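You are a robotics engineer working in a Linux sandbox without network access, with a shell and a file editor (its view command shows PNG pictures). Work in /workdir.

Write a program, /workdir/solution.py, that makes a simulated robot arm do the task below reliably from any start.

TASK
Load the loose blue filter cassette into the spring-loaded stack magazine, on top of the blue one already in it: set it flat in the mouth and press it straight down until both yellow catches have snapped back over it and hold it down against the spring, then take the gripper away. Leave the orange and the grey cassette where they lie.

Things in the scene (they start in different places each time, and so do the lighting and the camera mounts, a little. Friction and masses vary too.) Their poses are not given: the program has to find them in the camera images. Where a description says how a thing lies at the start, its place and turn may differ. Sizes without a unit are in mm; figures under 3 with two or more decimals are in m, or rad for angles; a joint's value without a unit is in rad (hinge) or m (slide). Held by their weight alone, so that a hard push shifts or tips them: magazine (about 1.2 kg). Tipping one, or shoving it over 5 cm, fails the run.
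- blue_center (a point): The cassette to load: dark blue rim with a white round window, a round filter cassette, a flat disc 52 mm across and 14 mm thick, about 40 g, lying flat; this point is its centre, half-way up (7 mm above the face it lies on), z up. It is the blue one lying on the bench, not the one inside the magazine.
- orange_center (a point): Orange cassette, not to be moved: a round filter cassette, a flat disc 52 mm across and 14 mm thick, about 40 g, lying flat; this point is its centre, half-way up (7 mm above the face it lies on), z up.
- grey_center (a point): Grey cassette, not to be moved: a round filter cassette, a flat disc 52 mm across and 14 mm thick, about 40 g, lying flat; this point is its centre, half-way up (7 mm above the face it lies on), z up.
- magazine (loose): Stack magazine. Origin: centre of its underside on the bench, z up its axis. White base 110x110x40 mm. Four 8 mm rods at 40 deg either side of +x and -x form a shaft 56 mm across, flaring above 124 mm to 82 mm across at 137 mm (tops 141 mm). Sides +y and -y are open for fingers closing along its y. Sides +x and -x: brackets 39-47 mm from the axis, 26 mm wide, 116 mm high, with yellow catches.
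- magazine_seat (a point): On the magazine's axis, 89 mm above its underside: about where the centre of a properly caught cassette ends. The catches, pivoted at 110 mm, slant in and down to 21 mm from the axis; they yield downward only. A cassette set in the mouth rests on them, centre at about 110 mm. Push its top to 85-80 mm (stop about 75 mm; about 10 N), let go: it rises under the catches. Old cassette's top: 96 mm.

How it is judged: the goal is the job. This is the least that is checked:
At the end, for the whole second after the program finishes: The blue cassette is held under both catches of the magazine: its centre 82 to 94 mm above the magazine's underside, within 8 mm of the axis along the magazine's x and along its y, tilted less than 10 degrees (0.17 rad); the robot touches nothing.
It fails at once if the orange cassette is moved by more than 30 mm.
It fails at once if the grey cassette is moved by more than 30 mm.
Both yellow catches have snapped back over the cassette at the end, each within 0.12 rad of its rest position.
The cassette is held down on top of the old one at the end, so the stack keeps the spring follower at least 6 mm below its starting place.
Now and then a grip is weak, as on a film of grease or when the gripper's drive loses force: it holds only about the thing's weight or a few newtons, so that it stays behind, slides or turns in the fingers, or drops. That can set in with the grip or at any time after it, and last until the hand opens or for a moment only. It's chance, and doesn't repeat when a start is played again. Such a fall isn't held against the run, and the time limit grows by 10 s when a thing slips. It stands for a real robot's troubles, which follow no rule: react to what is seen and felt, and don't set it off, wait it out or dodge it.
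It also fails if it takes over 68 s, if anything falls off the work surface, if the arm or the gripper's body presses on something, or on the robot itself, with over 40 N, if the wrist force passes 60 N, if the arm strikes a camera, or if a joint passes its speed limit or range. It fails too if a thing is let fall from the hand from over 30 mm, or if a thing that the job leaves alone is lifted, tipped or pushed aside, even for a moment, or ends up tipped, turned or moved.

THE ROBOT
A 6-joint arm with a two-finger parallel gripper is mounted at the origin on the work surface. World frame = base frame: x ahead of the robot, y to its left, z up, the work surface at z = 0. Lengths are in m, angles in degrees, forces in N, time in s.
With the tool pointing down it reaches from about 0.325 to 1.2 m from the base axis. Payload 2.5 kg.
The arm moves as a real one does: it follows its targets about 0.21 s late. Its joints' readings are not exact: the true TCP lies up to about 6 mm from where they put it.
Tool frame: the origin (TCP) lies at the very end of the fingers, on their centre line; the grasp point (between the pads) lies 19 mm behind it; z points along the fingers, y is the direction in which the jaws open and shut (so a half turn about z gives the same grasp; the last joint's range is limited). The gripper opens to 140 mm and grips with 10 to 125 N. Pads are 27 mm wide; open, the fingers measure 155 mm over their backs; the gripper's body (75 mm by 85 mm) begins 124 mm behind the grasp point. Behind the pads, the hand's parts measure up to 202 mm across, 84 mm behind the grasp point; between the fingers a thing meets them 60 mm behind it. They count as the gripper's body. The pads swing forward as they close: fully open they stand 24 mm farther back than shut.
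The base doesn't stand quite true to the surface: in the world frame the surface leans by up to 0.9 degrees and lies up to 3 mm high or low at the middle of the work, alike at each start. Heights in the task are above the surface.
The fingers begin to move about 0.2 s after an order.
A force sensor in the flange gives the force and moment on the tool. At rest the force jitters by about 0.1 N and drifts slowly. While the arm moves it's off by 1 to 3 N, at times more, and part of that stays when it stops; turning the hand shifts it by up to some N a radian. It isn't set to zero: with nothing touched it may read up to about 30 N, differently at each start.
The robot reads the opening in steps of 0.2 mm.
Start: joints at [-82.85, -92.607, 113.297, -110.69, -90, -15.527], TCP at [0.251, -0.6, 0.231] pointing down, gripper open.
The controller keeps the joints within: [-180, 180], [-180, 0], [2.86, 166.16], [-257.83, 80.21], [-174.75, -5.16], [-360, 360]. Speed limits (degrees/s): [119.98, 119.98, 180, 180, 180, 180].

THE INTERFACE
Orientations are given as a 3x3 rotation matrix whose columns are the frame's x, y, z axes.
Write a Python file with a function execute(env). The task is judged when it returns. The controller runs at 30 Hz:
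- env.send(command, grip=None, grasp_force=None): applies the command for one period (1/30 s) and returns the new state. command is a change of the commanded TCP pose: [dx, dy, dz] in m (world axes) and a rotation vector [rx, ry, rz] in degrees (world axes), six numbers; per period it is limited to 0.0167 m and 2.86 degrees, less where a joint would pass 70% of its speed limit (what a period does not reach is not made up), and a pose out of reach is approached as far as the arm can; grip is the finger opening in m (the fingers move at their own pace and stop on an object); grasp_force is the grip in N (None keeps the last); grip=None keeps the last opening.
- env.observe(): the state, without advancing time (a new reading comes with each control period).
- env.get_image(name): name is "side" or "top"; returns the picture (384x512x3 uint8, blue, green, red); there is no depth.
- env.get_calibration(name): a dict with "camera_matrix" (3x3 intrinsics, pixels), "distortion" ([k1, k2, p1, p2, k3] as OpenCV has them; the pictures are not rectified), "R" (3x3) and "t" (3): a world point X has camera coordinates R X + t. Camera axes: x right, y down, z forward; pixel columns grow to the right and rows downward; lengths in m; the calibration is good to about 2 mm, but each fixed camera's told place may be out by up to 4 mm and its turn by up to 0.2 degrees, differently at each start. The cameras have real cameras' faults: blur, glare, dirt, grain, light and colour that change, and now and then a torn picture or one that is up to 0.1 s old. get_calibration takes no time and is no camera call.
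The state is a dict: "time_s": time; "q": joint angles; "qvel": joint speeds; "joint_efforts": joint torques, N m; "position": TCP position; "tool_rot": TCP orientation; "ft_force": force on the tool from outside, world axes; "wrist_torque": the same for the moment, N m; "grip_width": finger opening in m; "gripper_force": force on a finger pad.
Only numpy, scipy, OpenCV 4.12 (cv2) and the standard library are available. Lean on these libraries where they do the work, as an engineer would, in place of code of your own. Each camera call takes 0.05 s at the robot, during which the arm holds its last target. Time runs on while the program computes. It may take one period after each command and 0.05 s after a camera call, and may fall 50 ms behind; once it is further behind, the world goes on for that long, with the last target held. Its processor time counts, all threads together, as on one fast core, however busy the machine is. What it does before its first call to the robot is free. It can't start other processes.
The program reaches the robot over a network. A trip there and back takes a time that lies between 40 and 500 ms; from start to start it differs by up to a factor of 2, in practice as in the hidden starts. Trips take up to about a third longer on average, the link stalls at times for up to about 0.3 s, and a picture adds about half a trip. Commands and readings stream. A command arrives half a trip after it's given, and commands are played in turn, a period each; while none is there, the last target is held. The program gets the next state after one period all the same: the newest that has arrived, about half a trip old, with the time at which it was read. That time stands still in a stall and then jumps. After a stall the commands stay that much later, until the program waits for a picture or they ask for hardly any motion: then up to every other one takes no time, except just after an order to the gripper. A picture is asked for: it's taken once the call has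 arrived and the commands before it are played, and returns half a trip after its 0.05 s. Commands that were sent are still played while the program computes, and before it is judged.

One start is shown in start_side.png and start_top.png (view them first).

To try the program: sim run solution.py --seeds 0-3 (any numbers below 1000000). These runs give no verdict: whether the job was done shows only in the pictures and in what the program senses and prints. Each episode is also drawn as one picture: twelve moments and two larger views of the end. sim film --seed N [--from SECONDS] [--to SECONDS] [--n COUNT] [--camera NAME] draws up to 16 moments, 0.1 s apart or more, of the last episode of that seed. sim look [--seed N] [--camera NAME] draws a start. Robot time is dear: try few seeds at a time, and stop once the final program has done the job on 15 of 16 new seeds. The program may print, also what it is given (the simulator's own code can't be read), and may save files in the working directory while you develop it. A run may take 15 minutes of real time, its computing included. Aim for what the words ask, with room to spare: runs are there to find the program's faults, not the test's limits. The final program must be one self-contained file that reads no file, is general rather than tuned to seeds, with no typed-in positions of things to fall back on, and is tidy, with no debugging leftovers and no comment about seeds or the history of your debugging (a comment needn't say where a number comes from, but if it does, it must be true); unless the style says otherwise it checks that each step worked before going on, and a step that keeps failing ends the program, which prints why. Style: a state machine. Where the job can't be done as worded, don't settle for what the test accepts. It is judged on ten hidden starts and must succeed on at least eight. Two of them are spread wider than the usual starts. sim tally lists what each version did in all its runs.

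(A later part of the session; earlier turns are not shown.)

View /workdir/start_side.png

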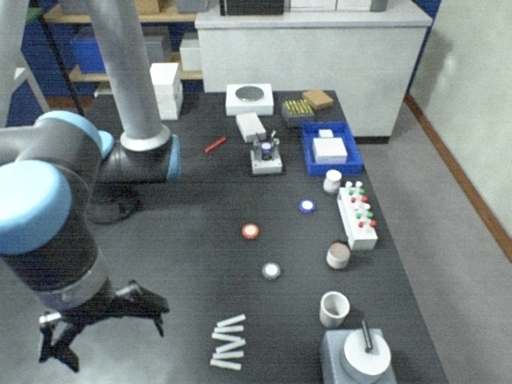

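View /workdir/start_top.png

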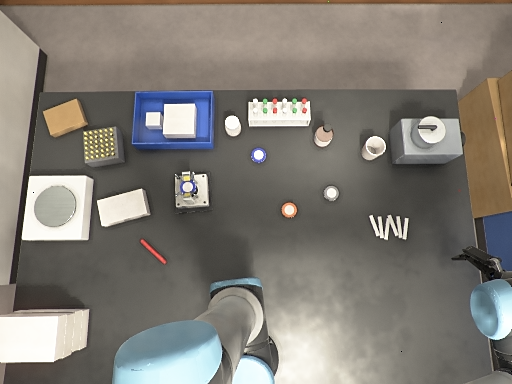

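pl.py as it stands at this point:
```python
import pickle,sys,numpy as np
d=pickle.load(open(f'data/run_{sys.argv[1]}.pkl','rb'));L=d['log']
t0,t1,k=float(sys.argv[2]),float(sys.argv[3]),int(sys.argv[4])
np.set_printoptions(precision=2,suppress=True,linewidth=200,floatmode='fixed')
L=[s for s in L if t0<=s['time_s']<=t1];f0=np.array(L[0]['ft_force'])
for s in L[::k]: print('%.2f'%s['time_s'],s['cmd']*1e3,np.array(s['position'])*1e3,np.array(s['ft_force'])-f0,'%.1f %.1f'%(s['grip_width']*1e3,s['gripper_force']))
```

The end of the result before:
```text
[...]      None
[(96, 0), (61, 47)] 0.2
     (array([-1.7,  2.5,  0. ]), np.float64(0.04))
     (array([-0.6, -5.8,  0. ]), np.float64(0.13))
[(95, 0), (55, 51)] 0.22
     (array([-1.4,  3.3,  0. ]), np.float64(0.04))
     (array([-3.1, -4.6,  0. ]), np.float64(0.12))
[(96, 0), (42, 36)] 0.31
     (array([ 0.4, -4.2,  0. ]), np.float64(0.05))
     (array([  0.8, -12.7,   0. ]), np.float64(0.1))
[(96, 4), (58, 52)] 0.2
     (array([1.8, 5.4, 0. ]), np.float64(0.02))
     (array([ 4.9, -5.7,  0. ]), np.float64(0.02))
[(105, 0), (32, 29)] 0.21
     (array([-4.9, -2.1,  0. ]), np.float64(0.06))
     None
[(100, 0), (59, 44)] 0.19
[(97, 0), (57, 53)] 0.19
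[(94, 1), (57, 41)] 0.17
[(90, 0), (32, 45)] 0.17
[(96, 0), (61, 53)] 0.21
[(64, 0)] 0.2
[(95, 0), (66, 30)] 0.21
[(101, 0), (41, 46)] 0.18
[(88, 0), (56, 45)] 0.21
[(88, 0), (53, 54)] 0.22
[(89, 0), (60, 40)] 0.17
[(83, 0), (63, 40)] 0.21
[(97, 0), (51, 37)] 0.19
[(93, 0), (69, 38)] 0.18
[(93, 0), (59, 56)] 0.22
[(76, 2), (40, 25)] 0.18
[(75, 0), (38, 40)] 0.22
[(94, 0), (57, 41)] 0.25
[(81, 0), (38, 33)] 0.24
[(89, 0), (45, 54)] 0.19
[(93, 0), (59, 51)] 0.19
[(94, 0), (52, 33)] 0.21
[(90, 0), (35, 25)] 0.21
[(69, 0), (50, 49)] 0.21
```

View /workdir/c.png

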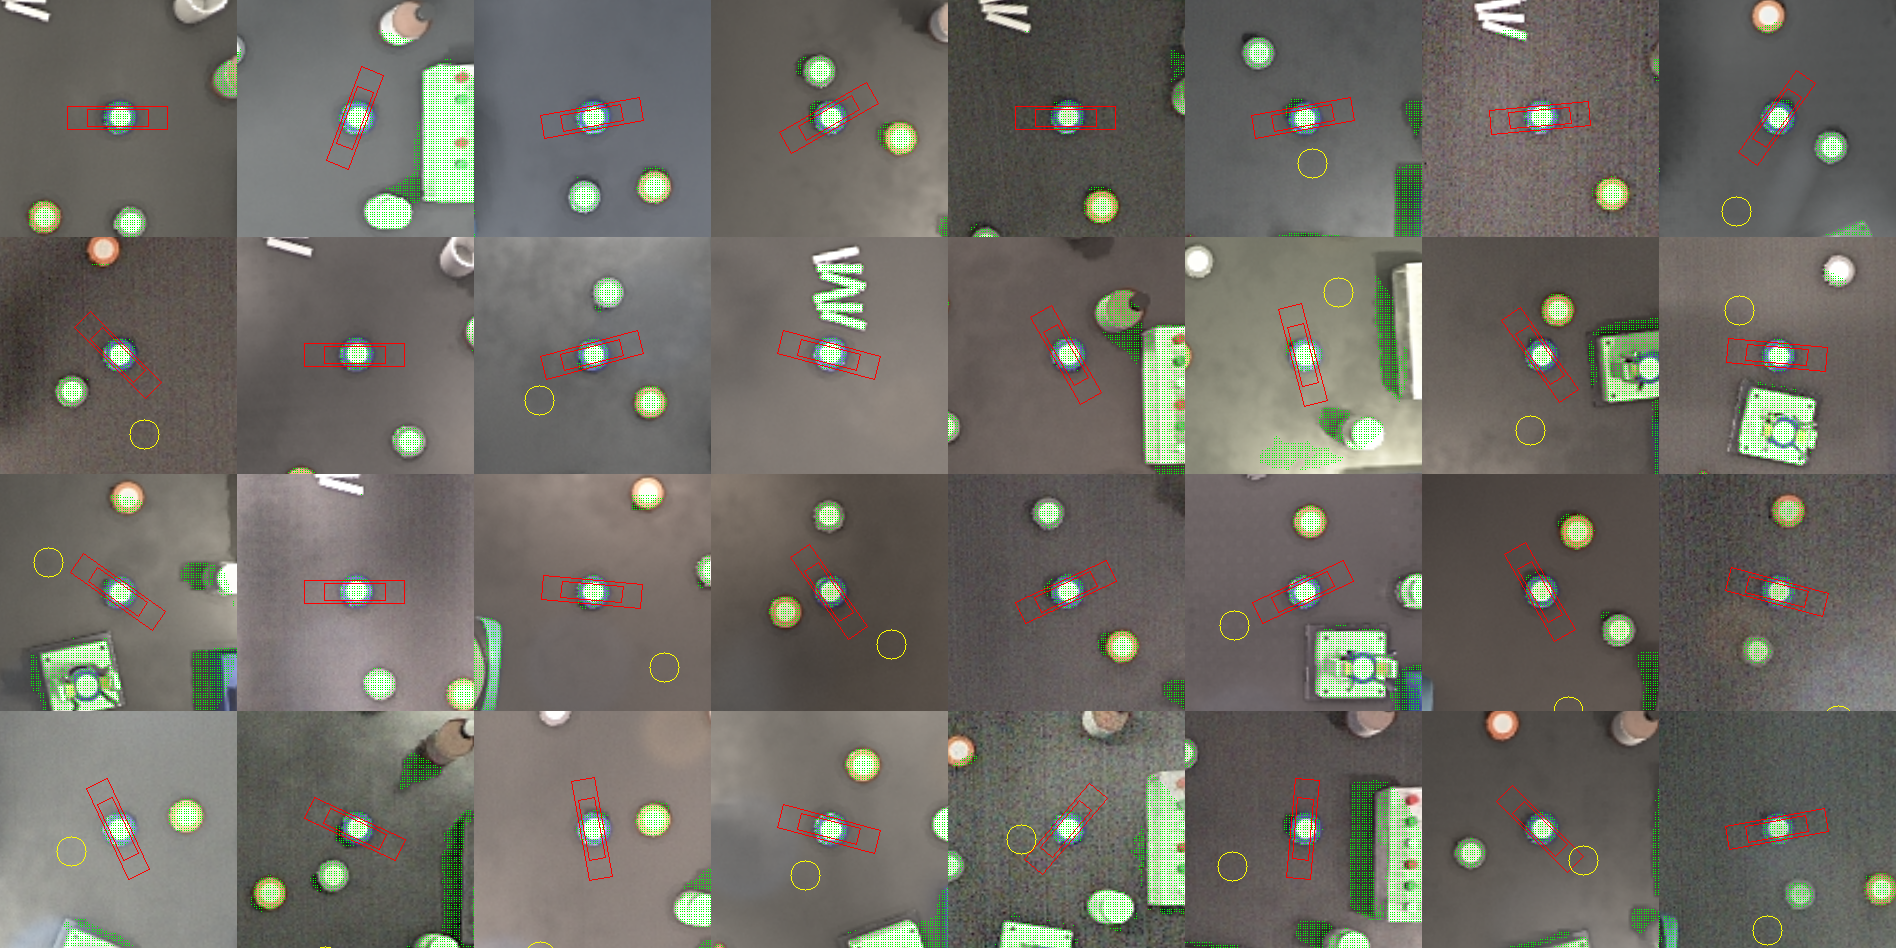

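```bash
cd /workdir; python3 - <<'E'
import cv2,numpy as np
a=cv2.imread('pics/look_8.png');cv2.imwrite('c.png',cv2.resize(a[135:200,165:230],None,fx=10,fy=10,interpolation=cv2.INTER_CUBIC))
E
cat solution.py log.py > dev.py; sim run dev.py --seeds 0
```

View /workdir/c.png

```text
seed 0: ran (53.83 s, 0.2 s of it while the program computed)
  peaks (forces smoothed over 0.04 s; joint_speed as a share of its limit): {'wrist_N': 24.78, 'joint_speed': 0.46}
  printed:
      0.0 s  survey
    DBG rise -0.002243117573647632 -0.002243117573647632
      0.0 s  reach
    DBG bench [ 472. -124.   14.] -1.8 -145.0
     13.4 s  grasp
     15.6 s  sight
    DBG win [(array([ 1.4, -1.5,  0. ]), np.float64(0.03)), (array([ 1.4, -3.1,  0. ]), np.float64(0.03))]
    DBG corr [-5.6  1.9] [-0.8  0.1]
     23.1 s  set_in
    DBG set True 0.12625344881213027 [ 1.06407867 -3.70489031  1.26541376]
    DBG set True 0.10659230222723515 [ 1.04909064 -0.54896786  3.835272  ]
     31.1 s  press
    DBG seat -0.004070744813138156 32.925
     48.2 s  park
     51.0 s  survey
    DBG Magazine(top=array([0.58461713, 0.12201409, 0.096     ]), yaw=np.float64(-0.3998918800538462)) 27.9641734991818 Magazine(top=array([0.58395084, 0.12046251, 0.096     ]), yaw=np.float64(-0.40605137264717495))
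    the cassette is held under both catches
    tag 6629
seed 0 drawn, picture: /workdir/pics/film_11_0.png
1 run
```

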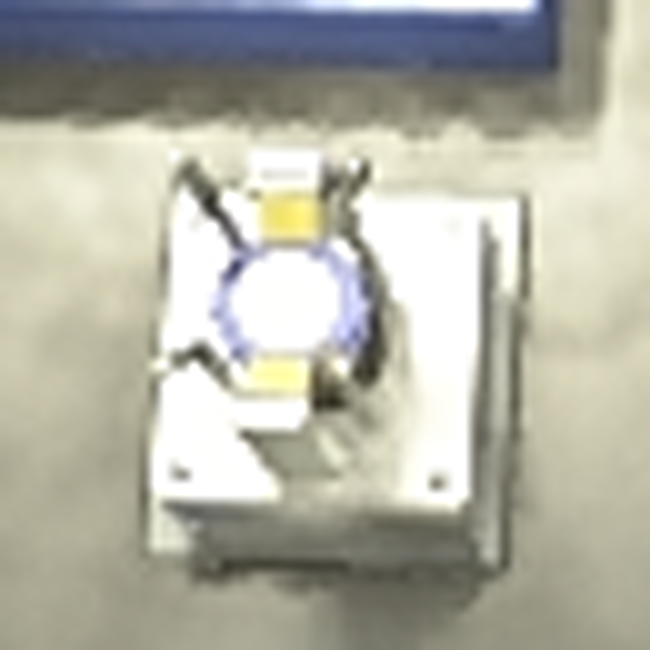

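```bash
cd /workdir; python3 pl.py 6629 25.5 48.5 4
```

View /workdir/pics/film_11_0.png

```text
25.50 [577.68 122.70 136.11] [577.63 122.70 137.17] [0.00 0.00 0.00] 48.4 39.7
25.64 [577.68 122.70 133.98] [577.64 122.70 137.14] [-0.02 -0.03 -0.01] 48.4 39.7
25.77 [577.68 122.70 131.84] [577.64 122.69 137.13] [ 0.16 -0.13  0.32] 48.4 39.7
25.91 [577.68 122.70 129.71] [577.67 122.70 136.52] [-0.01 -0.25  0.41] 48.4 39.7
26.05 [577.68 122.70 127.58] [577.66 122.70 134.80] [ 0.13 -0.30  1.15] 48.4 39.7
26.17 [577.68 122.70 125.90] [577.64 122.70 133.05] [ 0.03 -0.68  0.05] 48.4 39.7
26.31 [577.68 122.70 123.77] [577.65 122.70 130.84] [ 0.06 -0.87 -0.59] 48.4 39.7
26.45 [577.68 122.70 121.64] [577.64 122.70 128.61] [-0.13 -0.92  0.06] 48.4 39.7
26.55 [577.68 122.70 119.67] [577.64 122.70 127.21] [-0.17 -0.66 -0.21] 48.4 39.7
26.69 [577.68 122.70 117.61] [577.65 122.70 125.12] [-0.17 -0.35  0.13] 48.4 39.7
26.81 [577.68 122.70 115.79] [577.81 122.57 123.43] [ 1.12 -3.16  1.31] 48.4 39.9
26.92 [577.68 122.70 126.43] [577.93 122.46 121.81] [ 1.38 -3.68  1.04] 48.4 39.9
26.92 [577.68 122.70 126.43] [577.93 122.46 121.81] [ 1.38 -3.68  1.04] 48.4 39.9
27.24 [578.31 120.80 126.43] [577.91 122.46 117.22] [ 1.79 -2.34  1.15] 48.4 39.9
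27.38 [578.31 120.80 126.43] [577.90 122.46 116.47] [ 2.25 -3.04  0.59] 48.4 39.9
27.51 [578.31 120.80 126.43] [577.66 122.55 120.96] [ 1.05 -0.78  0.30] 48.4 39.8
27.64 [578.31 120.80 126.43] [577.93 122.16 124.75] [-0.44 -0.01 -0.46] 48.4 39.8
27.77 [578.31 120.80 126.43] [578.16 121.30 125.93] [-0.41 -0.68 -0.52] 48.4 39.8
27.91 [578.31 120.80 126.43] [578.24 120.96 126.26] [-0.33 -0.46 -0.25] 48.4 39.8
28.05 [578.31 120.80 125.90] [578.27 120.84 126.37] [-0.77 -0.34 -0.06] 48.4 39.8
28.18 [578.31 120.80 123.76] [578.27 120.80 126.38] [-0.56 -0.30 -0.20] 48.4 39.8
28.32 [578.31 120.80 121.63] [578.27 120.81 126.39] [-0.79 -0.02 -0.38] 48.4 39.8
28.42 [578.31 120.80 119.50] [578.29 120.80 126.20] [-0.88 -0.01  0.27] 48.4 39.8
28.42 [578.31 120.80 118.20] [578.29 120.80 126.20] [-0.88 -0.01  0.27] 48.4 39.8
28.70 [578.31 120.80 117.67] [578.26 120.80 122.98] [0.55 0.19 0.07] 48.4 39.8
28.84 [578.31 120.80 115.54] [578.25 120.80 121.98] [ 0.04  0.81 -0.26] 48.4 39.8
28.97 [578.31 120.80 113.51] [578.29 120.80 121.31] [0.27 0.06 0.63] 48.4 39.8
29.10 [578.31 120.80 112.10] [578.27 120.80 119.77] [ 0.10 -0.76  0.39] 48.4 39.8
29.24 [578.31 120.80 110.72] [578.27 120.80 118.39] [ 0.10 -0.87 -0.04] 48.4 39.8
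29.38 [578.31 120.80 109.31] [578.29 120.80 116.63] [ 0.09 -0.71 -0.20] 48.4 39.8
29.51 [578.31 120.80 107.29] [578.27 120.81 114.83] [-0.26 -0.20 -0.08] 48.4 39.8
29.64 [578.31 120.80 105.75] [578.27 120.80 113.15] [ 0.28 -0.23 -0.79] 48.4 39.8
29.76 [578.31 120.80 104.18] [578.26 120.81 111.82] [0.21 0.36 0.34] 48.4 39.8
29.90 [578.31 120.80 102.56] [578.26 120.81 110.28] [-0.23  0.50 -0.22] 48.4 39.8
30.03 [578.31 120.80 101.05] [578.27 120.80 108.59] [ 0.35 -0.57  0.40] 48.4 39.8
30.15 [578.31 120.80  99.44] [578.27 120.81 107.12] [ 0.15 -0.36  0.80] 48.4 39.8
30.15 [578.31 120.80  99.18] [578.27 120.81 107.12] [ 0.15 -0.36  0.80] 48.4 39.8
30.44 [578.31 120.80  99.18] [578.41 120.78 103.73] [ 0.90 -0.78  3.04] 48.4 40.0
30.57 [578.31 120.80  99.18] [578.53 120.78 102.39] [ 0.31 -1.08  3.97] 48.4 40.0
30.72 [578.31 120.80  99.18] [578.83 120.72 100.96] [-0.68 -0.14  8.10] 48.4 40.4
30.84 [578.31 120.80  99.18] [578.84 120.74 100.14] [ 0.19 -0.09  8.09] 48.4 40.4
30.98 [578.31 120.80  99.18] [578.84 120.75  99.83] [-0.46 -0.73  7.81] 48.4 40.4
31.09 [578.31 120.80  99.18] [578.40 120.79  99.33] [-0.12 -0.53  0.83] 67.0 0.0
31.24 [578.31 120.80 120.24] [578.31 120.80  99.19] [ 0.25 -0.26  1.01] 68.0 0.0
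31.37 [578.66 120.62 125.93] [578.31 120.80  99.18] [ 0.27 -0.46  1.17] 68.0 0.0
31.50 [579.01 120.44 125.93] [578.20 120.81  99.45] [ 0.07 -0.43  0.37] 68.0 0.0
31.65 [579.01 120.44 125.93] [578.16 120.80 110.55] [ 0.33 -0.28  0.83] 68.0 0.0
31.75 [579.01 120.44 125.93] [578.74 120.72 119.28] [-0.42  0.17  1.51] 68.0 0.0
31.82 [579.01 120.44 125.93] [578.93 120.62 122.36] [ 0.57 -0.28  1.47] 68.0 0.0
32.04 [579.01 120.44 125.93] [579.04 120.46 125.53] [0.71 0.12 0.36] 68.0 0.0
32.18 [579.01 120.44 125.93] [579.02 120.44 125.84] [ 0.58 -0.54  0.65] 68.0 0.0
32.31 [579.01 120.44 125.93] [579.01 120.44 125.90] [ 0.73 -0.47  0.29] 68.0 0.0
32.45 [579.01 120.44 125.93] [579.01 120.44 125.92] [ 0.48 -0.30  0.27] 68.0 0.0
32.58 [579.01 120.44 125.93] [579.01 120.43 125.92] [ 0.39 -0.30  0.51] 41.4 0.0
32.70 [579.01 120.44 125.93] [579.02 120.44 125.94] [ 0.39 -0.33  0.57] 10.2 0.0
32.83 [579.01 120.44 125.93] [579.02 120.44 125.92] [ 0.15 -0.33  0.53] 0.0 0.0
32.96 [579.01 120.44 125.53] [579.01 120.44 125.93] [ 0.42 -0.35  0.16] 0.0 0.0
33.11 [579.01 120.44 123.93] [579.02 120.44 125.93] [-0.04 -0.37  0.80] 0.0 0.0
33.23 [579.01 120.44 122.33] [579.02 120.44 125.94] [ 0.31 -0.39  1.00] 0.0 0.0
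33.38 [579.01 120.44 120.73] [579.04 120.44 125.72] [0.48 0.11 1.06] 0.0 0.0
33.52 [579.01 120.44 119.13] [579.04 120.43 124.61] [-0.16 -0.06  0.22] 0.0 0.0
33.64 [579.01 120.44 117.53] [579.02 120.45 123.26] [ 0.37 -0.08  0.21] 0.0 0.0
33.77 [579.01 120.44 115.93] [579.01 120.44 121.80] [ 0.53 -0.13  0.37] 0.0 0.0
33.91 [579.01 120.44 114.33] [579.02 120.44 120.12] [ 0.29 -1.16  1.56] 0.0 0.0
34.04 [579.01 120.44 112.73] [579.02 120.44 118.53] [ 0.49 -0.74  1.02] 0.0 0.0
34.18 [579.01 120.44 111.13] [579.02 120.43 116.82] [0.07 0.02 0.87] 0.0 0.0
34.31 [579.01 120.44 109.53] [579.02 120.44 115.32] [ 0.27 -0.28  0.75] 0.0 0.0
34.44 [579.01 120.44 107.93] [579.02 120.43 113.72] [ 0.39 -1.00  0.85] 0.0 0.0
34.58 [579.01 120.44 106.33] [579.03 120.44 112.13] [-0.11 -0.92  2.70] 0.0 0.7
34.71 [579.01 120.44 104.73] [579.17 120.42 110.67] [-0.14 -0.14  4.00] 0.0 1.2
34.85 [579.01 120.44 103.13] [579.45 120.37 109.24] [-0.10 -0.79  7.85] 0.0 3.4
34.98 [579.01 120.44 101.53] [579.60 120.35 107.90] [ 0.39 -0.64  7.17] 0.0 3.3
35.11 [579.01 120.44  99.93] [579.45 120.38 106.14] [ 1.87 -0.36  2.97] 0.0 1.4
35.24 [579.01 120.44  98.33] [579.36 120.39 104.45] [ 0.25 -0.74  4.53] 0.0 1.7
35.35 [579.01 120.44  96.73] [579.35 120.39 103.13] [ 0.57 -0.69  4.68] 0.0 1.6
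35.51 [579.01 120.44  95.13] [579.39 120.44 101.27] [ 0.23 -0.43  4.99] -0.0 2.1
35.65 [579.01 120.44  93.53] [579.39 120.44  99.59] [ 0.23 -0.23  4.92] -0.0 2.2
35.77 [579.01 120.44  91.93] [579.40 120.43  98.10] [-0.16 -0.30  5.48] -0.0 2.3
35.91 [579.01 120.44  90.33] [579.39 120.41  96.49] [-0.77 -0.89  6.00] -0.0 2.5
36.05 [579.01 120.44  88.73] [579.39 120.40  94.80] [-0.16 -0.75  6.91] -0.0 2.6
36.17 [579.01 120.44  87.13] [579.40 120.39  93.31] [ 0.06 -0.50  6.97] -0.0 2.7
36.31 [579.01 120.44  85.93] [579.40 120.37  91.72] [-0.78 -0.42  6.26] -0.0 2.8
36.43 [579.01 120.44  85.93] [579.41 120.36  90.23] [-1.45 -0.83  6.28] -0.0 2.9
36.57 [579.01 120.44  85.93] [579.40 120.35  88.63] [-1.21 -0.64  7.25] -0.0 3.0
36.70 [579.01 120.44  85.93] [579.38 120.35  87.19] [-1.09 -0.86  6.33] 0.0 2.6
36.82 [579.01 120.44  85.93] [579.39 120.33  86.62] [-0.60 -1.24  6.24] 0.0 2.6
36.98 [579.01 120.44  85.83] [579.38 120.34  86.37] [-0.45 -0.62  6.52] 0.0 2.6
37.11 [579.01 120.44  85.43] [579.39 120.34  86.33] [-0.72 -1.22  6.20] 0.0 2.6
37.25 [579.01 120.44  85.03] [579.38 120.34  86.31] [-0.58 -1.04  6.15] 0.0 2.6
37.35 [579.01 120.44  84.80] [579.39 120.34  86.27] [-0.96 -1.09  6.27] 0.0 2.7
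37.51 [579.01 120.44  84.56] [579.38 120.33  85.97] [-0.47 -1.41  6.31] 0.0 2.7
37.65 [579.01 120.44  84.21] [579.40 120.33  85.60] [-0.72 -1.64  6.84] 0.0 2.7
37.77 [579.01 120.44  83.90] [579.38 120.33  85.34] [-1.22 -2.02  6.58] 0.0 2.7
37.89 [579.01 120.44  83.67] [579.39 120.33  85.11] [-0.68 -1.62  7.01] 0.0 2.7
38.03 [579.01 120.44  83.33] [579.38 120.33  84.75] [-0.99 -1.13  6.46] 0.0 2.8
38.17 [579.01 120.44  83.01] [579.39 120.32  84.43] [-0.81 -2.06  6.47] 0.0 2.8
38.31 [579.01 120.44  82.75] [579.38 120.32  84.16] [-0.26 -1.98  6.24] 0.0 2.8
38.44 [579.01 120.44  82.46] [579.39 120.32  83.87] [-0.16 -1.94  6.75] 0.0 2.8
38.58 [579.01 120.44  82.12] [579.39 120.32  83.55] [-0.29 -1.72  6.75] 0.0 2.9
38.70 [579.01 120.44  81.83] [579.39 120.32  83.30] [-0.45 -1.51  6.32] 0.0 2.9
38.83 [579.01 120.44  81.60] [579.39 120.32  83.03] [-0.59 -1.44  6.20] 0.0 2.9
38.97 [579.01 120.44  81.28] [579.39 120.31  82.70] [-0.40 -1.09  6.38] 0.0 2.9
39.08 [579.01 120.44  80.99] [579.39 120.31  82.45] [-0.62 -0.95  6.75] 0.0 2.9
39.24 [579.01 120.44  80.67] [579.39 120.30  82.13] [-1.08 -0.87  6.89] 0.0 3.0
39.37 [579.01 120.44  80.43] [579.39 120.31  81.84] [-1.12 -0.79  6.70] 0.0 3.0
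39.50 [579.01 120.44  80.09] [579.39 120.30  81.54] [-1.37 -0.94  7.00] 0.0 3.0
39.63 [579.01 120.44  79.80] [579.39 120.30  81.25] [-0.99 -0.80  7.27] 0.0 3.0
39.77 [579.01 120.44  79.55] [579.38 120.30  80.96] [-1.24 -0.93  7.63] 0.0 3.1
39.89 [579.01 120.44  79.24] [579.38 120.30  80.71] [-1.26 -0.82  7.49] 0.0 3.1
40.04 [579.01 120.44  78.95] [579.38 120.30  80.37] [-1.11 -0.85  7.09] 0.0 3.1
40.18 [579.01 120.44  78.69] [579.40 120.30  80.08] [-0.90 -0.84  6.71] 0.0 3.1
40.31 [579.01 120.44  78.35] [579.39 120.29  79.80] [-1.32 -1.34  6.97] 0.0 3.1
40.44 [579.01 120.44  78.10] [579.40 120.28  79.52] [-1.51 -1.26  7.30] 0.0 3.2
40.57 [579.01 120.44  77.82] [579.38 120.29  79.23] [-1.21 -0.90  7.34] 0.0 3.2
40.71 [579.01 120.44  77.47] [579.40 120.29  78.92] [-1.59 -1.02  7.73] 0.0 3.2
40.84 [579.01 120.44  77.23] [579.39 120.28  78.66] [-1.94 -0.76  7.57] 0.0 3.2
40.98 [579.01 120.44  76.94] [579.40 120.29  78.36] [-1.90 -1.00  7.71] 0.0 3.2
41.09 [579.01 120.44  76.63] [579.39 120.29  78.06] [-1.99 -1.53  8.05] 0.0 3.3
41.24 [579.01 120.44  76.34] [579.39 120.27  77.76] [-1.37 -1.05  7.61] 0.0 3.3
41.38 [579.01 120.44  76.10] [579.40 120.27  77.50] [-1.65 -1.37  7.53] 0.0 3.3
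41.50 [579.01 120.44  75.76] [579.39 120.28  77.22] [-1.68 -1.15  7.33] 0.0 3.3
41.62 [579.01 120.44  75.51] [579.39 120.27  76.93] [-1.49 -1.08  7.21] 0.0 3.4
41.77 [579.01 120.44  75.23] [579.39 120.27  76.66] [-2.00 -1.02  7.54] 0.0 3.4
41.90 [579.01 120.44  74.91] [579.39 120.26  76.36] [-1.52 -1.74  7.55] 0.0 3.4
42.03 [579.01 120.44  74.64] [579.39 120.27  76.07] [-1.68 -1.70  7.39] 0.0 3.4
42.17 [579.01 120.44  74.42] [579.40 120.26  75.78] [-1.15 -1.97  7.28] 0.0 3.4
42.31 [579.01 120.44  74.05] [579.39 120.26  75.47] [-1.39 -2.11  7.31] 0.0 3.5
42.43 [579.01 120.44  73.79] [579.39 120.26  75.21] [-1.44 -2.21  7.55] 0.0 3.5
42.58 [579.01 120.44  73.50] [579.39 120.26  74.94] [-1.74 -2.30  8.01] 0.0 3.5
42.67 [579.01 120.44  73.21] [579.39 120.26  74.71] [-1.40 -2.08  7.75] 0.0 3.5
42.81 [579.01 120.44  72.98] [579.39 120.26  74.41] [-1.28 -1.76  7.78] 0.0 3.5
42.98 [579.01 120.44  72.66] [579.39 120.26  74.06] [-1.70 -2.17  8.08] 0.0 3.6
43.09 [579.01 120.44  72.40] [579.41 120.25  73.84] [-1.75 -2.49  8.35] 0.0 3.6
43.24 [579.01 120.44  72.11] [579.40 120.25  73.54] [-1.85 -2.12  8.17] 0.0 3.6
43.38 [579.01 120.44  71.80] [579.39 120.25  73.24] [-1.89 -1.97  7.88] 0.0 3.6
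43.50 [579.01 120.44  71.59] [579.40 120.25  72.99] [-1.71 -1.83  8.14] 0.0 3.6
43.64 [579.01 120.44  71.25] [579.40 120.25  72.68] [-2.02 -2.04  8.55] 0.0 3.7
43.77 [579.01 120.44  70.95] [579.39 120.25  72.37] [-2.16 -1.90  8.49] 0.0 3.7
43.88 [579.01 120.44  70.69] [579.39 120.25  72.19] [-2.12 -2.28  8.21] 0.0 3.7
44.04 [579.01 120.44  70.59] [579.40 120.24  71.83] [-2.05 -2.78  8.49] 0.0 3.7
44.17 [579.01 120.44  70.19] [579.40 120.24  71.56] [-1.83 -2.14  8.38] 0.0 3.8
44.31 [579.01 120.44  69.89] [579.40 120.24  71.33] [-2.07 -2.28  8.27] 0.0 3.8
44.42 [579.01 120.44  69.67] [579.40 120.23  71.13] [-2.73 -2.70  8.15] 0.0 3.8
44.58 [579.01 120.44  69.38] [579.40 120.23  70.77] [-2.59 -2.60  8.13] 0.0 3.8
44.69 [579.01 120.44  69.09] [579.39 120.23  70.52] [-2.65 -2.35  8.27] 0.0 3.8
44.83 [579.01 120.44  68.83] [579.40 120.23  70.26] [-2.75 -2.57  8.31] 0.0 3.9
44.97 [579.01 120.44  68.52] [579.40 120.23  69.97] [-2.25 -2.77  7.78] 0.0 3.9
45.10 [579.01 120.44  68.24] [579.41 120.23  69.68] [-2.31 -2.83  8.06] 0.0 3.9
45.24 [579.01 120.44  67.96] [579.40 120.23  69.40] [-2.44 -3.43  8.31] 0.0 3.9
45.35 [579.01 120.44  67.71] [579.40 120.23  69.17] [-2.64 -3.13  8.31] 0.0 3.9
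45.52 [579.01 120.44  67.39] [579.40 120.22  68.82] [-2.59 -3.13  8.18] 0.0 4.0
45.65 [579.01 120.44  67.13] [579.40 120.22  68.54] [-2.71 -2.90  8.16] 0.0 4.0
45.77 [579.01 120.44  66.93] [579.48 120.21  68.40] [-4.80 -3.02 13.81] 0.0 6.6
45.90 [579.01 120.44  71.37] [579.58 120.21  68.31] [-7.13 -2.36 18.81] 0.0 9.0
46.04 [579.01 120.44  72.24] [579.76 120.22  68.25] [-7.11 -1.99 21.49] 0.0 10.4
46.15 [579.01 120.44  75.07] [579.91 120.24  68.19] [-8.45 -1.66 24.64] 0.0 11.8
46.29 [579.01 120.44  78.38] [579.59 120.26  69.60] [-0.82 -2.05  7.85] 0.0 3.9
46.43 [579.01 120.44  81.68] [579.59 120.27  71.74] [-1.24 -1.42  7.04] 0.0 3.7
46.57 [579.01 120.44  84.99] [579.57 120.28  74.06] [-0.05 -1.33  7.81] 0.0 3.5
46.72 [579.01 120.44  88.29] [579.58 120.30  77.41] [-0.45 -1.39  6.78] 0.0 3.3
46.84 [579.01 120.44  91.60] [579.58 120.32  80.32] [ 0.46 -0.52  6.56] 0.0 3.1
46.98 [579.01 120.44  94.90] [579.57 120.36  83.70] [0.52 0.30 5.51] 0.0 2.8
47.12 [579.01 120.44  98.21] [579.57 120.38  86.96] [ 0.90 -0.00  5.54] 0.0 2.5
47.24 [579.01 120.44 101.51] [579.56 120.39  90.04] [0.86 0.22 4.65] -0.0 2.3
47.38 [579.01 120.44 104.82] [579.05 120.43  93.11] [ 0.15 -0.05  0.37] -0.0 0.0
47.50 [579.01 120.44 108.12] [579.03 120.44  95.97] [ 0.46 -0.69 -0.10] -0.0 0.0
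47.65 [579.01 120.44 111.43] [579.03 120.43  99.68] [-0.40 -0.84  0.59] -0.0 0.0
47.76 [579.01 120.44 114.73] [579.02 120.44 102.36] [-0.39 -0.25  0.09] -0.0 0.0
47.92 [579.01 120.44 118.03] [579.02 120.44 106.29] [1.20 0.03 0.14] -0.0 0.0
48.03 [579.01 120.44 120.45] [579.03 120.44 109.19] [ 1.01 -0.56  0.77] -0.0 0.0
48.18 [579.01 120.44 120.93] [579.03 120.43 112.90] [ 0.02 -0.84  0.41] -0.0 0.0
48.29 [579.01 120.44 136.26] [579.03 120.43 115.58] [ 0.34 -0.45  0.51] -0.0 0.0
48.45 [579.01 120.44 174.67] [579.06 120.45 118.93] [ 0.84 -0.20  0.39] -0.0 0.0
```

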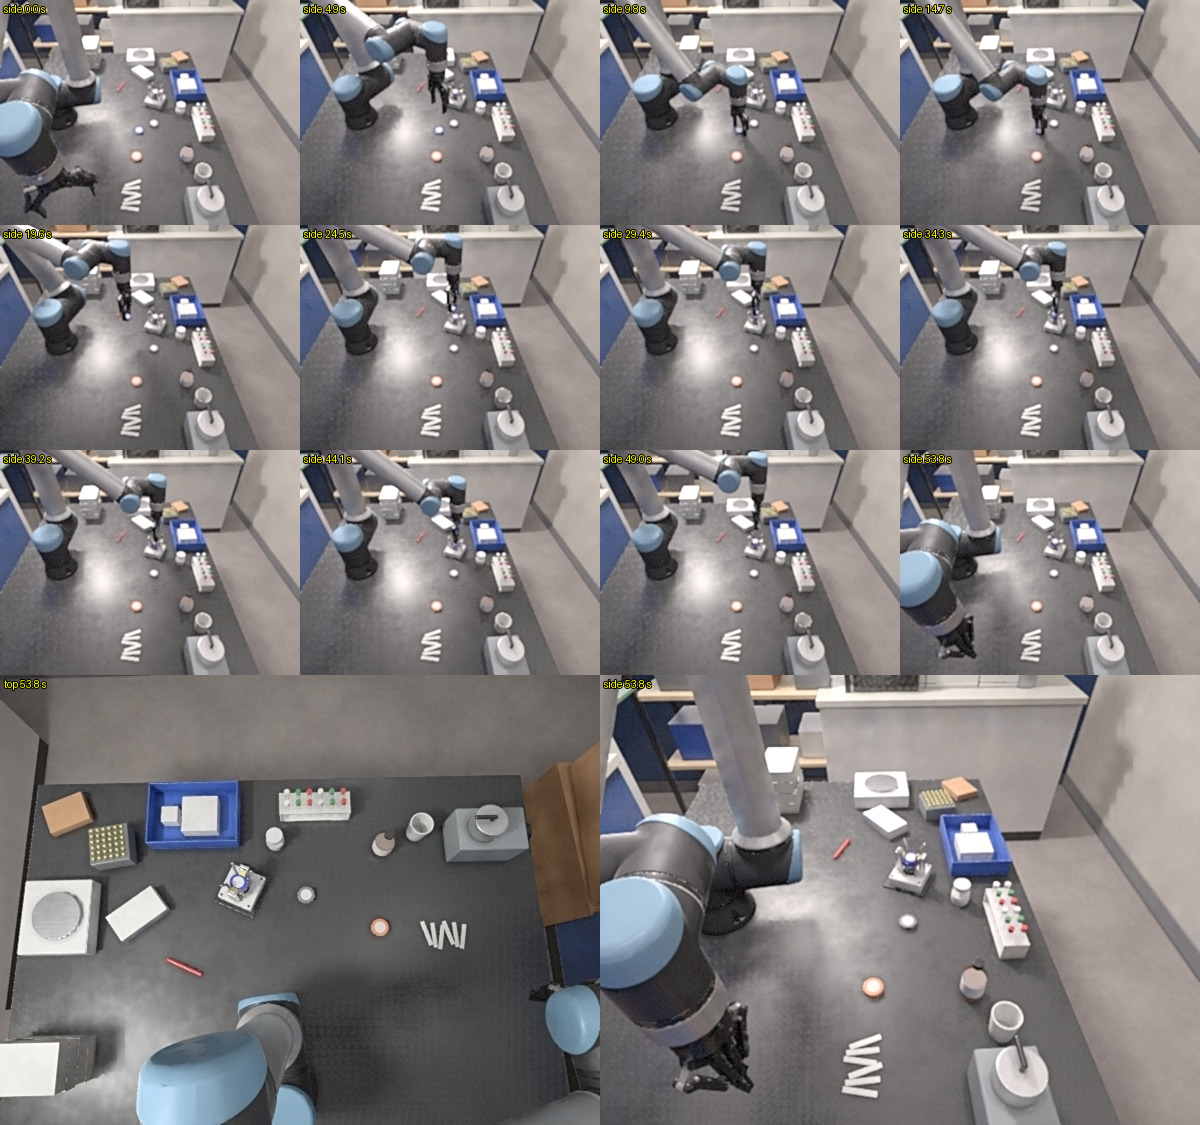

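```bash
cd /workdir; python3 pl.py 6629 12.8 25.5 5; python3 - <<'E'
import pickle,numpy as np,cv2
d=pickle.load(open('data/run_6629.pkl','rb'));L=d['log'];c=d['cal']['side'];out=[]
for n,k,im in d['im']:
    if n=='side' and k>0:
        uv=cv2.projectPoints(L[k-1]['cmd'][None]+[0,0,.014],cv2.Rodrigues(np.array(c['R']))[0],np.array(c['t']),np.array(c['camera_matrix']),np.array(c['distortion']))[0].ravel()
        out.append(cv2.resize(cv2.getRectSubPix(im,(40,40),tuple(uv)),None,fx=10,fy=10,interpolation=cv2.INTER_CUBIC))
cv2.imwrite('c.png',np.hstack(out))
E
```

View /workdir/c.png

```text
12.80 [ 470.29 -125.11   -8.78] [ 470.30 -125.11   -7.88] [0.00 0.00 0.00] 84.1 0.0
12.97 [ 470.29 -125.11   -9.11] [ 470.30 -125.11   -8.19] [-0.03 -0.92  0.33] 84.1 0.0
13.13 [ 470.29 -125.11   -9.41] [ 470.29 -125.11   -8.52] [-0.12 -0.58  0.48] 84.1 0.0
13.28 [ 470.29 -125.11   -9.74] [ 470.31 -125.12   -8.81] [-0.30 -1.30  0.07] 84.1 0.0
13.46 [ 470.29 -125.11   -1.58] [ 470.38 -125.21   -9.04] [-3.62  1.01  6.83] 84.1 3.4
13.63 [ 470.29 -125.11   -1.58] [ 470.48 -125.31   -9.18] [-7.74  3.27 16.53] 84.1 8.2
13.80 [ 470.29 -125.11   -1.58] [ 470.25 -125.08   -6.33] [-0.56 -1.07  0.49] 84.1 0.0
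13.95 [ 470.29 -125.11   -1.58] [ 470.38 -125.17   -2.87] [-1.94 -0.37  0.07] 84.1 0.0
14.12 [ 470.29 -125.11   -1.58] [ 470.35 -125.15   -1.80] [-1.03 -0.20 -0.31] 84.1 0.0
14.28 [ 470.29 -125.11   -1.58] [ 470.31 -125.12   -1.63] [-1.00 -0.41 -0.15] 84.1 0.0
14.46 [ 470.29 -125.11   -1.58] [ 470.30 -125.12   -1.58] [-0.87 -0.62 -0.26] 84.1 0.0
14.61 [ 470.29 -125.11   -1.58] [ 470.30 -125.11   -1.57] [-1.26  0.99 -1.02] 59.5 0.0
14.79 [ 470.29 -125.11   -1.58] [ 470.60 -125.33   -1.25] [-3.39  1.48  9.36] 48.9 38.7
14.95 [ 470.29 -125.11    9.04] [ 470.60 -125.33   -1.25] [-3.33  1.55  9.11] 48.9 38.7
15.12 [ 470.29 -125.11   52.73] [ 470.60 -125.33   -1.25] [-3.36  1.59  9.28] 48.9 38.7
15.29 [ 470.29 -125.11  102.11] [ 470.15 -125.02    0.22] [-0.20 -0.43 -2.39] 48.9 39.7
15.45 [ 470.29 -125.11  145.80] [ 470.08 -125.00   17.83] [-0.11  0.45 -1.84] 48.9 39.7
15.63 [ 470.29 -125.11  156.42] [ 471.08 -125.68   62.11] [ 0.17 -0.95 -1.68] 48.9 39.7
15.79 [ 468.46 -116.19  156.42] [ 471.51 -125.97  106.60] [ 0.37 -0.15 -0.76] 48.9 39.7
15.94 [459.18 -80.56 156.42] [ 471.43 -125.90  139.19] [ 0.05 -0.47  0.70] 48.9 39.7
16.11 [445.58 -42.54 156.42] [ 470.54 -124.38  152.69] [-0.66 -1.79 -0.16] 48.9 39.7
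16.29 [428.95  -7.16 156.42] [ 466.48 -107.27  155.81] [ 0.16 -2.42 -0.69] 48.9 39.7
16.40 [410.67  23.78 156.42] [461.01 -86.92 156.28] [-1.77 -0.76 -0.47] 48.9 39.7
16.63 [403.42  34.43 156.42] [442.93 -36.65 156.58] [-1.32  4.34 -1.08] 48.9 39.7
16.79 [403.36  34.51 156.42] [429.11  -7.74 156.60] [-2.13  3.87 -1.36] 48.9 39.7
16.95 [403.36  34.51 156.42] [414.36  17.77 156.53] [-4.28  4.62 -1.23] 48.9 39.7
17.12 [403.36  34.51 156.42] [405.87  30.82 156.44] [-4.75  5.49  0.09] 48.9 39.7
17.27 [403.36  34.51 156.42] [404.04  33.54 156.42] [-4.12  4.77 -1.28] 48.9 39.7
18.34 [403.36  34.51 156.42] [403.32  34.52 156.38] [-4.58  3.97 -1.75] 48.9 39.7
18.52 [403.36  34.51 156.42] [403.33  34.52 156.38] [-4.67  4.11 -1.38] 48.9 39.7
18.69 [403.36  34.51 156.42] [403.33  34.52 156.38] [-4.91  4.44 -1.54] 48.9 39.7
18.86 [403.36  34.51 156.42] [403.32  34.52 156.37] [-4.24  5.67 -0.71] 48.9 39.7
19.02 [403.36  34.51 156.42] [403.33  34.52 156.38] [-5.29  5.47 -0.88] 48.9 39.7
19.16 [403.36  34.51 156.42] [403.33  34.52 156.38] [-7.97  6.09 -0.30] 48.9 39.7
19.36 [403.36  34.51 156.42] [403.33  34.52 156.39] [-10.02   4.64  -2.51] 48.9 39.7
19.49 [403.36  34.51 156.42] [403.32  34.52 156.38] [-9.91  5.19 -1.14] 48.9 39.7
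19.68 [403.36  34.51 156.42] [403.33  34.52 156.39] [-12.60   4.56  -1.26] 48.9 39.7
19.87 [403.36  34.51 156.42] [403.33  34.52 156.38] [-14.03   2.26  -1.69] 48.9 39.7
20.03 [403.36  34.51 156.42] [403.33  34.52 156.38] [-14.69   1.67  -0.80] 48.9 39.7
20.18 [403.36  34.51 156.42] [403.33  34.52 156.38] [-14.83  -0.29  -0.78] 48.9 39.7
20.34 [403.36  34.51 156.42] [403.32  34.52 156.37] [-14.90  -2.39  -0.92] 48.9 39.7
20.52 [403.36  34.51 156.42] [403.32  34.52 156.37] [-14.17  -4.48  -0.54] 48.9 39.7
20.68 [403.36  34.51 156.42] [403.33  34.52 156.38] [-13.30  -5.21  -1.50] 48.9 39.7
20.86 [403.36  34.51 156.42] [403.33  34.52 156.38] [-12.55  -6.81  -0.60] 48.9 39.7
21.02 [403.36  34.51 156.42] [403.33  34.52 156.38] [-11.75  -6.71  -0.61] 48.9 39.7
21.18 [403.36  34.51 156.42] [403.32  34.52 156.38] [-11.51  -7.06  -0.23] 48.9 39.7
23.21 [405.35  35.24 156.42] [403.32  34.53 156.38] [-10.80  -6.65  -0.84] 48.4 39.7
23.38 [430.86  45.10 156.42] [403.32  34.52 156.38] [-10.95  -6.47  -0.91] 48.4 39.7
23.54 [469.41  61.92 156.42] [403.70  34.67 156.37] [-11.13  -7.02  -0.54] 48.4 39.7
23.70 [507.44  80.90 156.42] [412.10  37.75 156.50] [-12.69  -7.75  -0.64] 48.4 39.7
23.88 [544.77 101.97 156.42] [438.71  48.09 156.99] [-10.18  -8.18   0.11] 48.4 39.7
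24.02 [573.51 119.96 156.42] [470.36  61.94 157.32] [-9.01 -7.01 -1.38] 48.4 39.7
24.06 [577.68 122.70 155.09] [477.75  65.44 157.35] [-9.18 -8.27 -1.84] 48.4 39.7
24.37 [577.68 122.70 137.18] [542.99 100.44 157.17] [-4.25 -7.10 -0.05] 48.4 39.7
24.55 [577.68 122.70 137.18] [557.54 109.77 156.49] [-5.04 -7.23 -0.57] 48.4 39.7
24.70 [577.68 122.70 137.18] [569.72 117.41 156.54] [-4.28 -6.84 -1.23] 48.4 39.7
24.88 [577.68 122.70 137.18] [576.34 121.53 150.24] [-4.34 -6.46 -0.30] 48.4 39.7
25.04 [577.68 122.70 137.18] [577.17 122.47 140.31] [-3.78 -7.60 -1.43] 48.4 39.7
25.18 [577.68 122.70 137.18] [577.49 122.64 137.95] [-3.91 -6.90 -1.30] 48.4 39.7
25.36 [577.68 122.70 137.18] [577.60 122.69 137.28] [-3.77 -6.72 -1.01] 48.4 39.7
```

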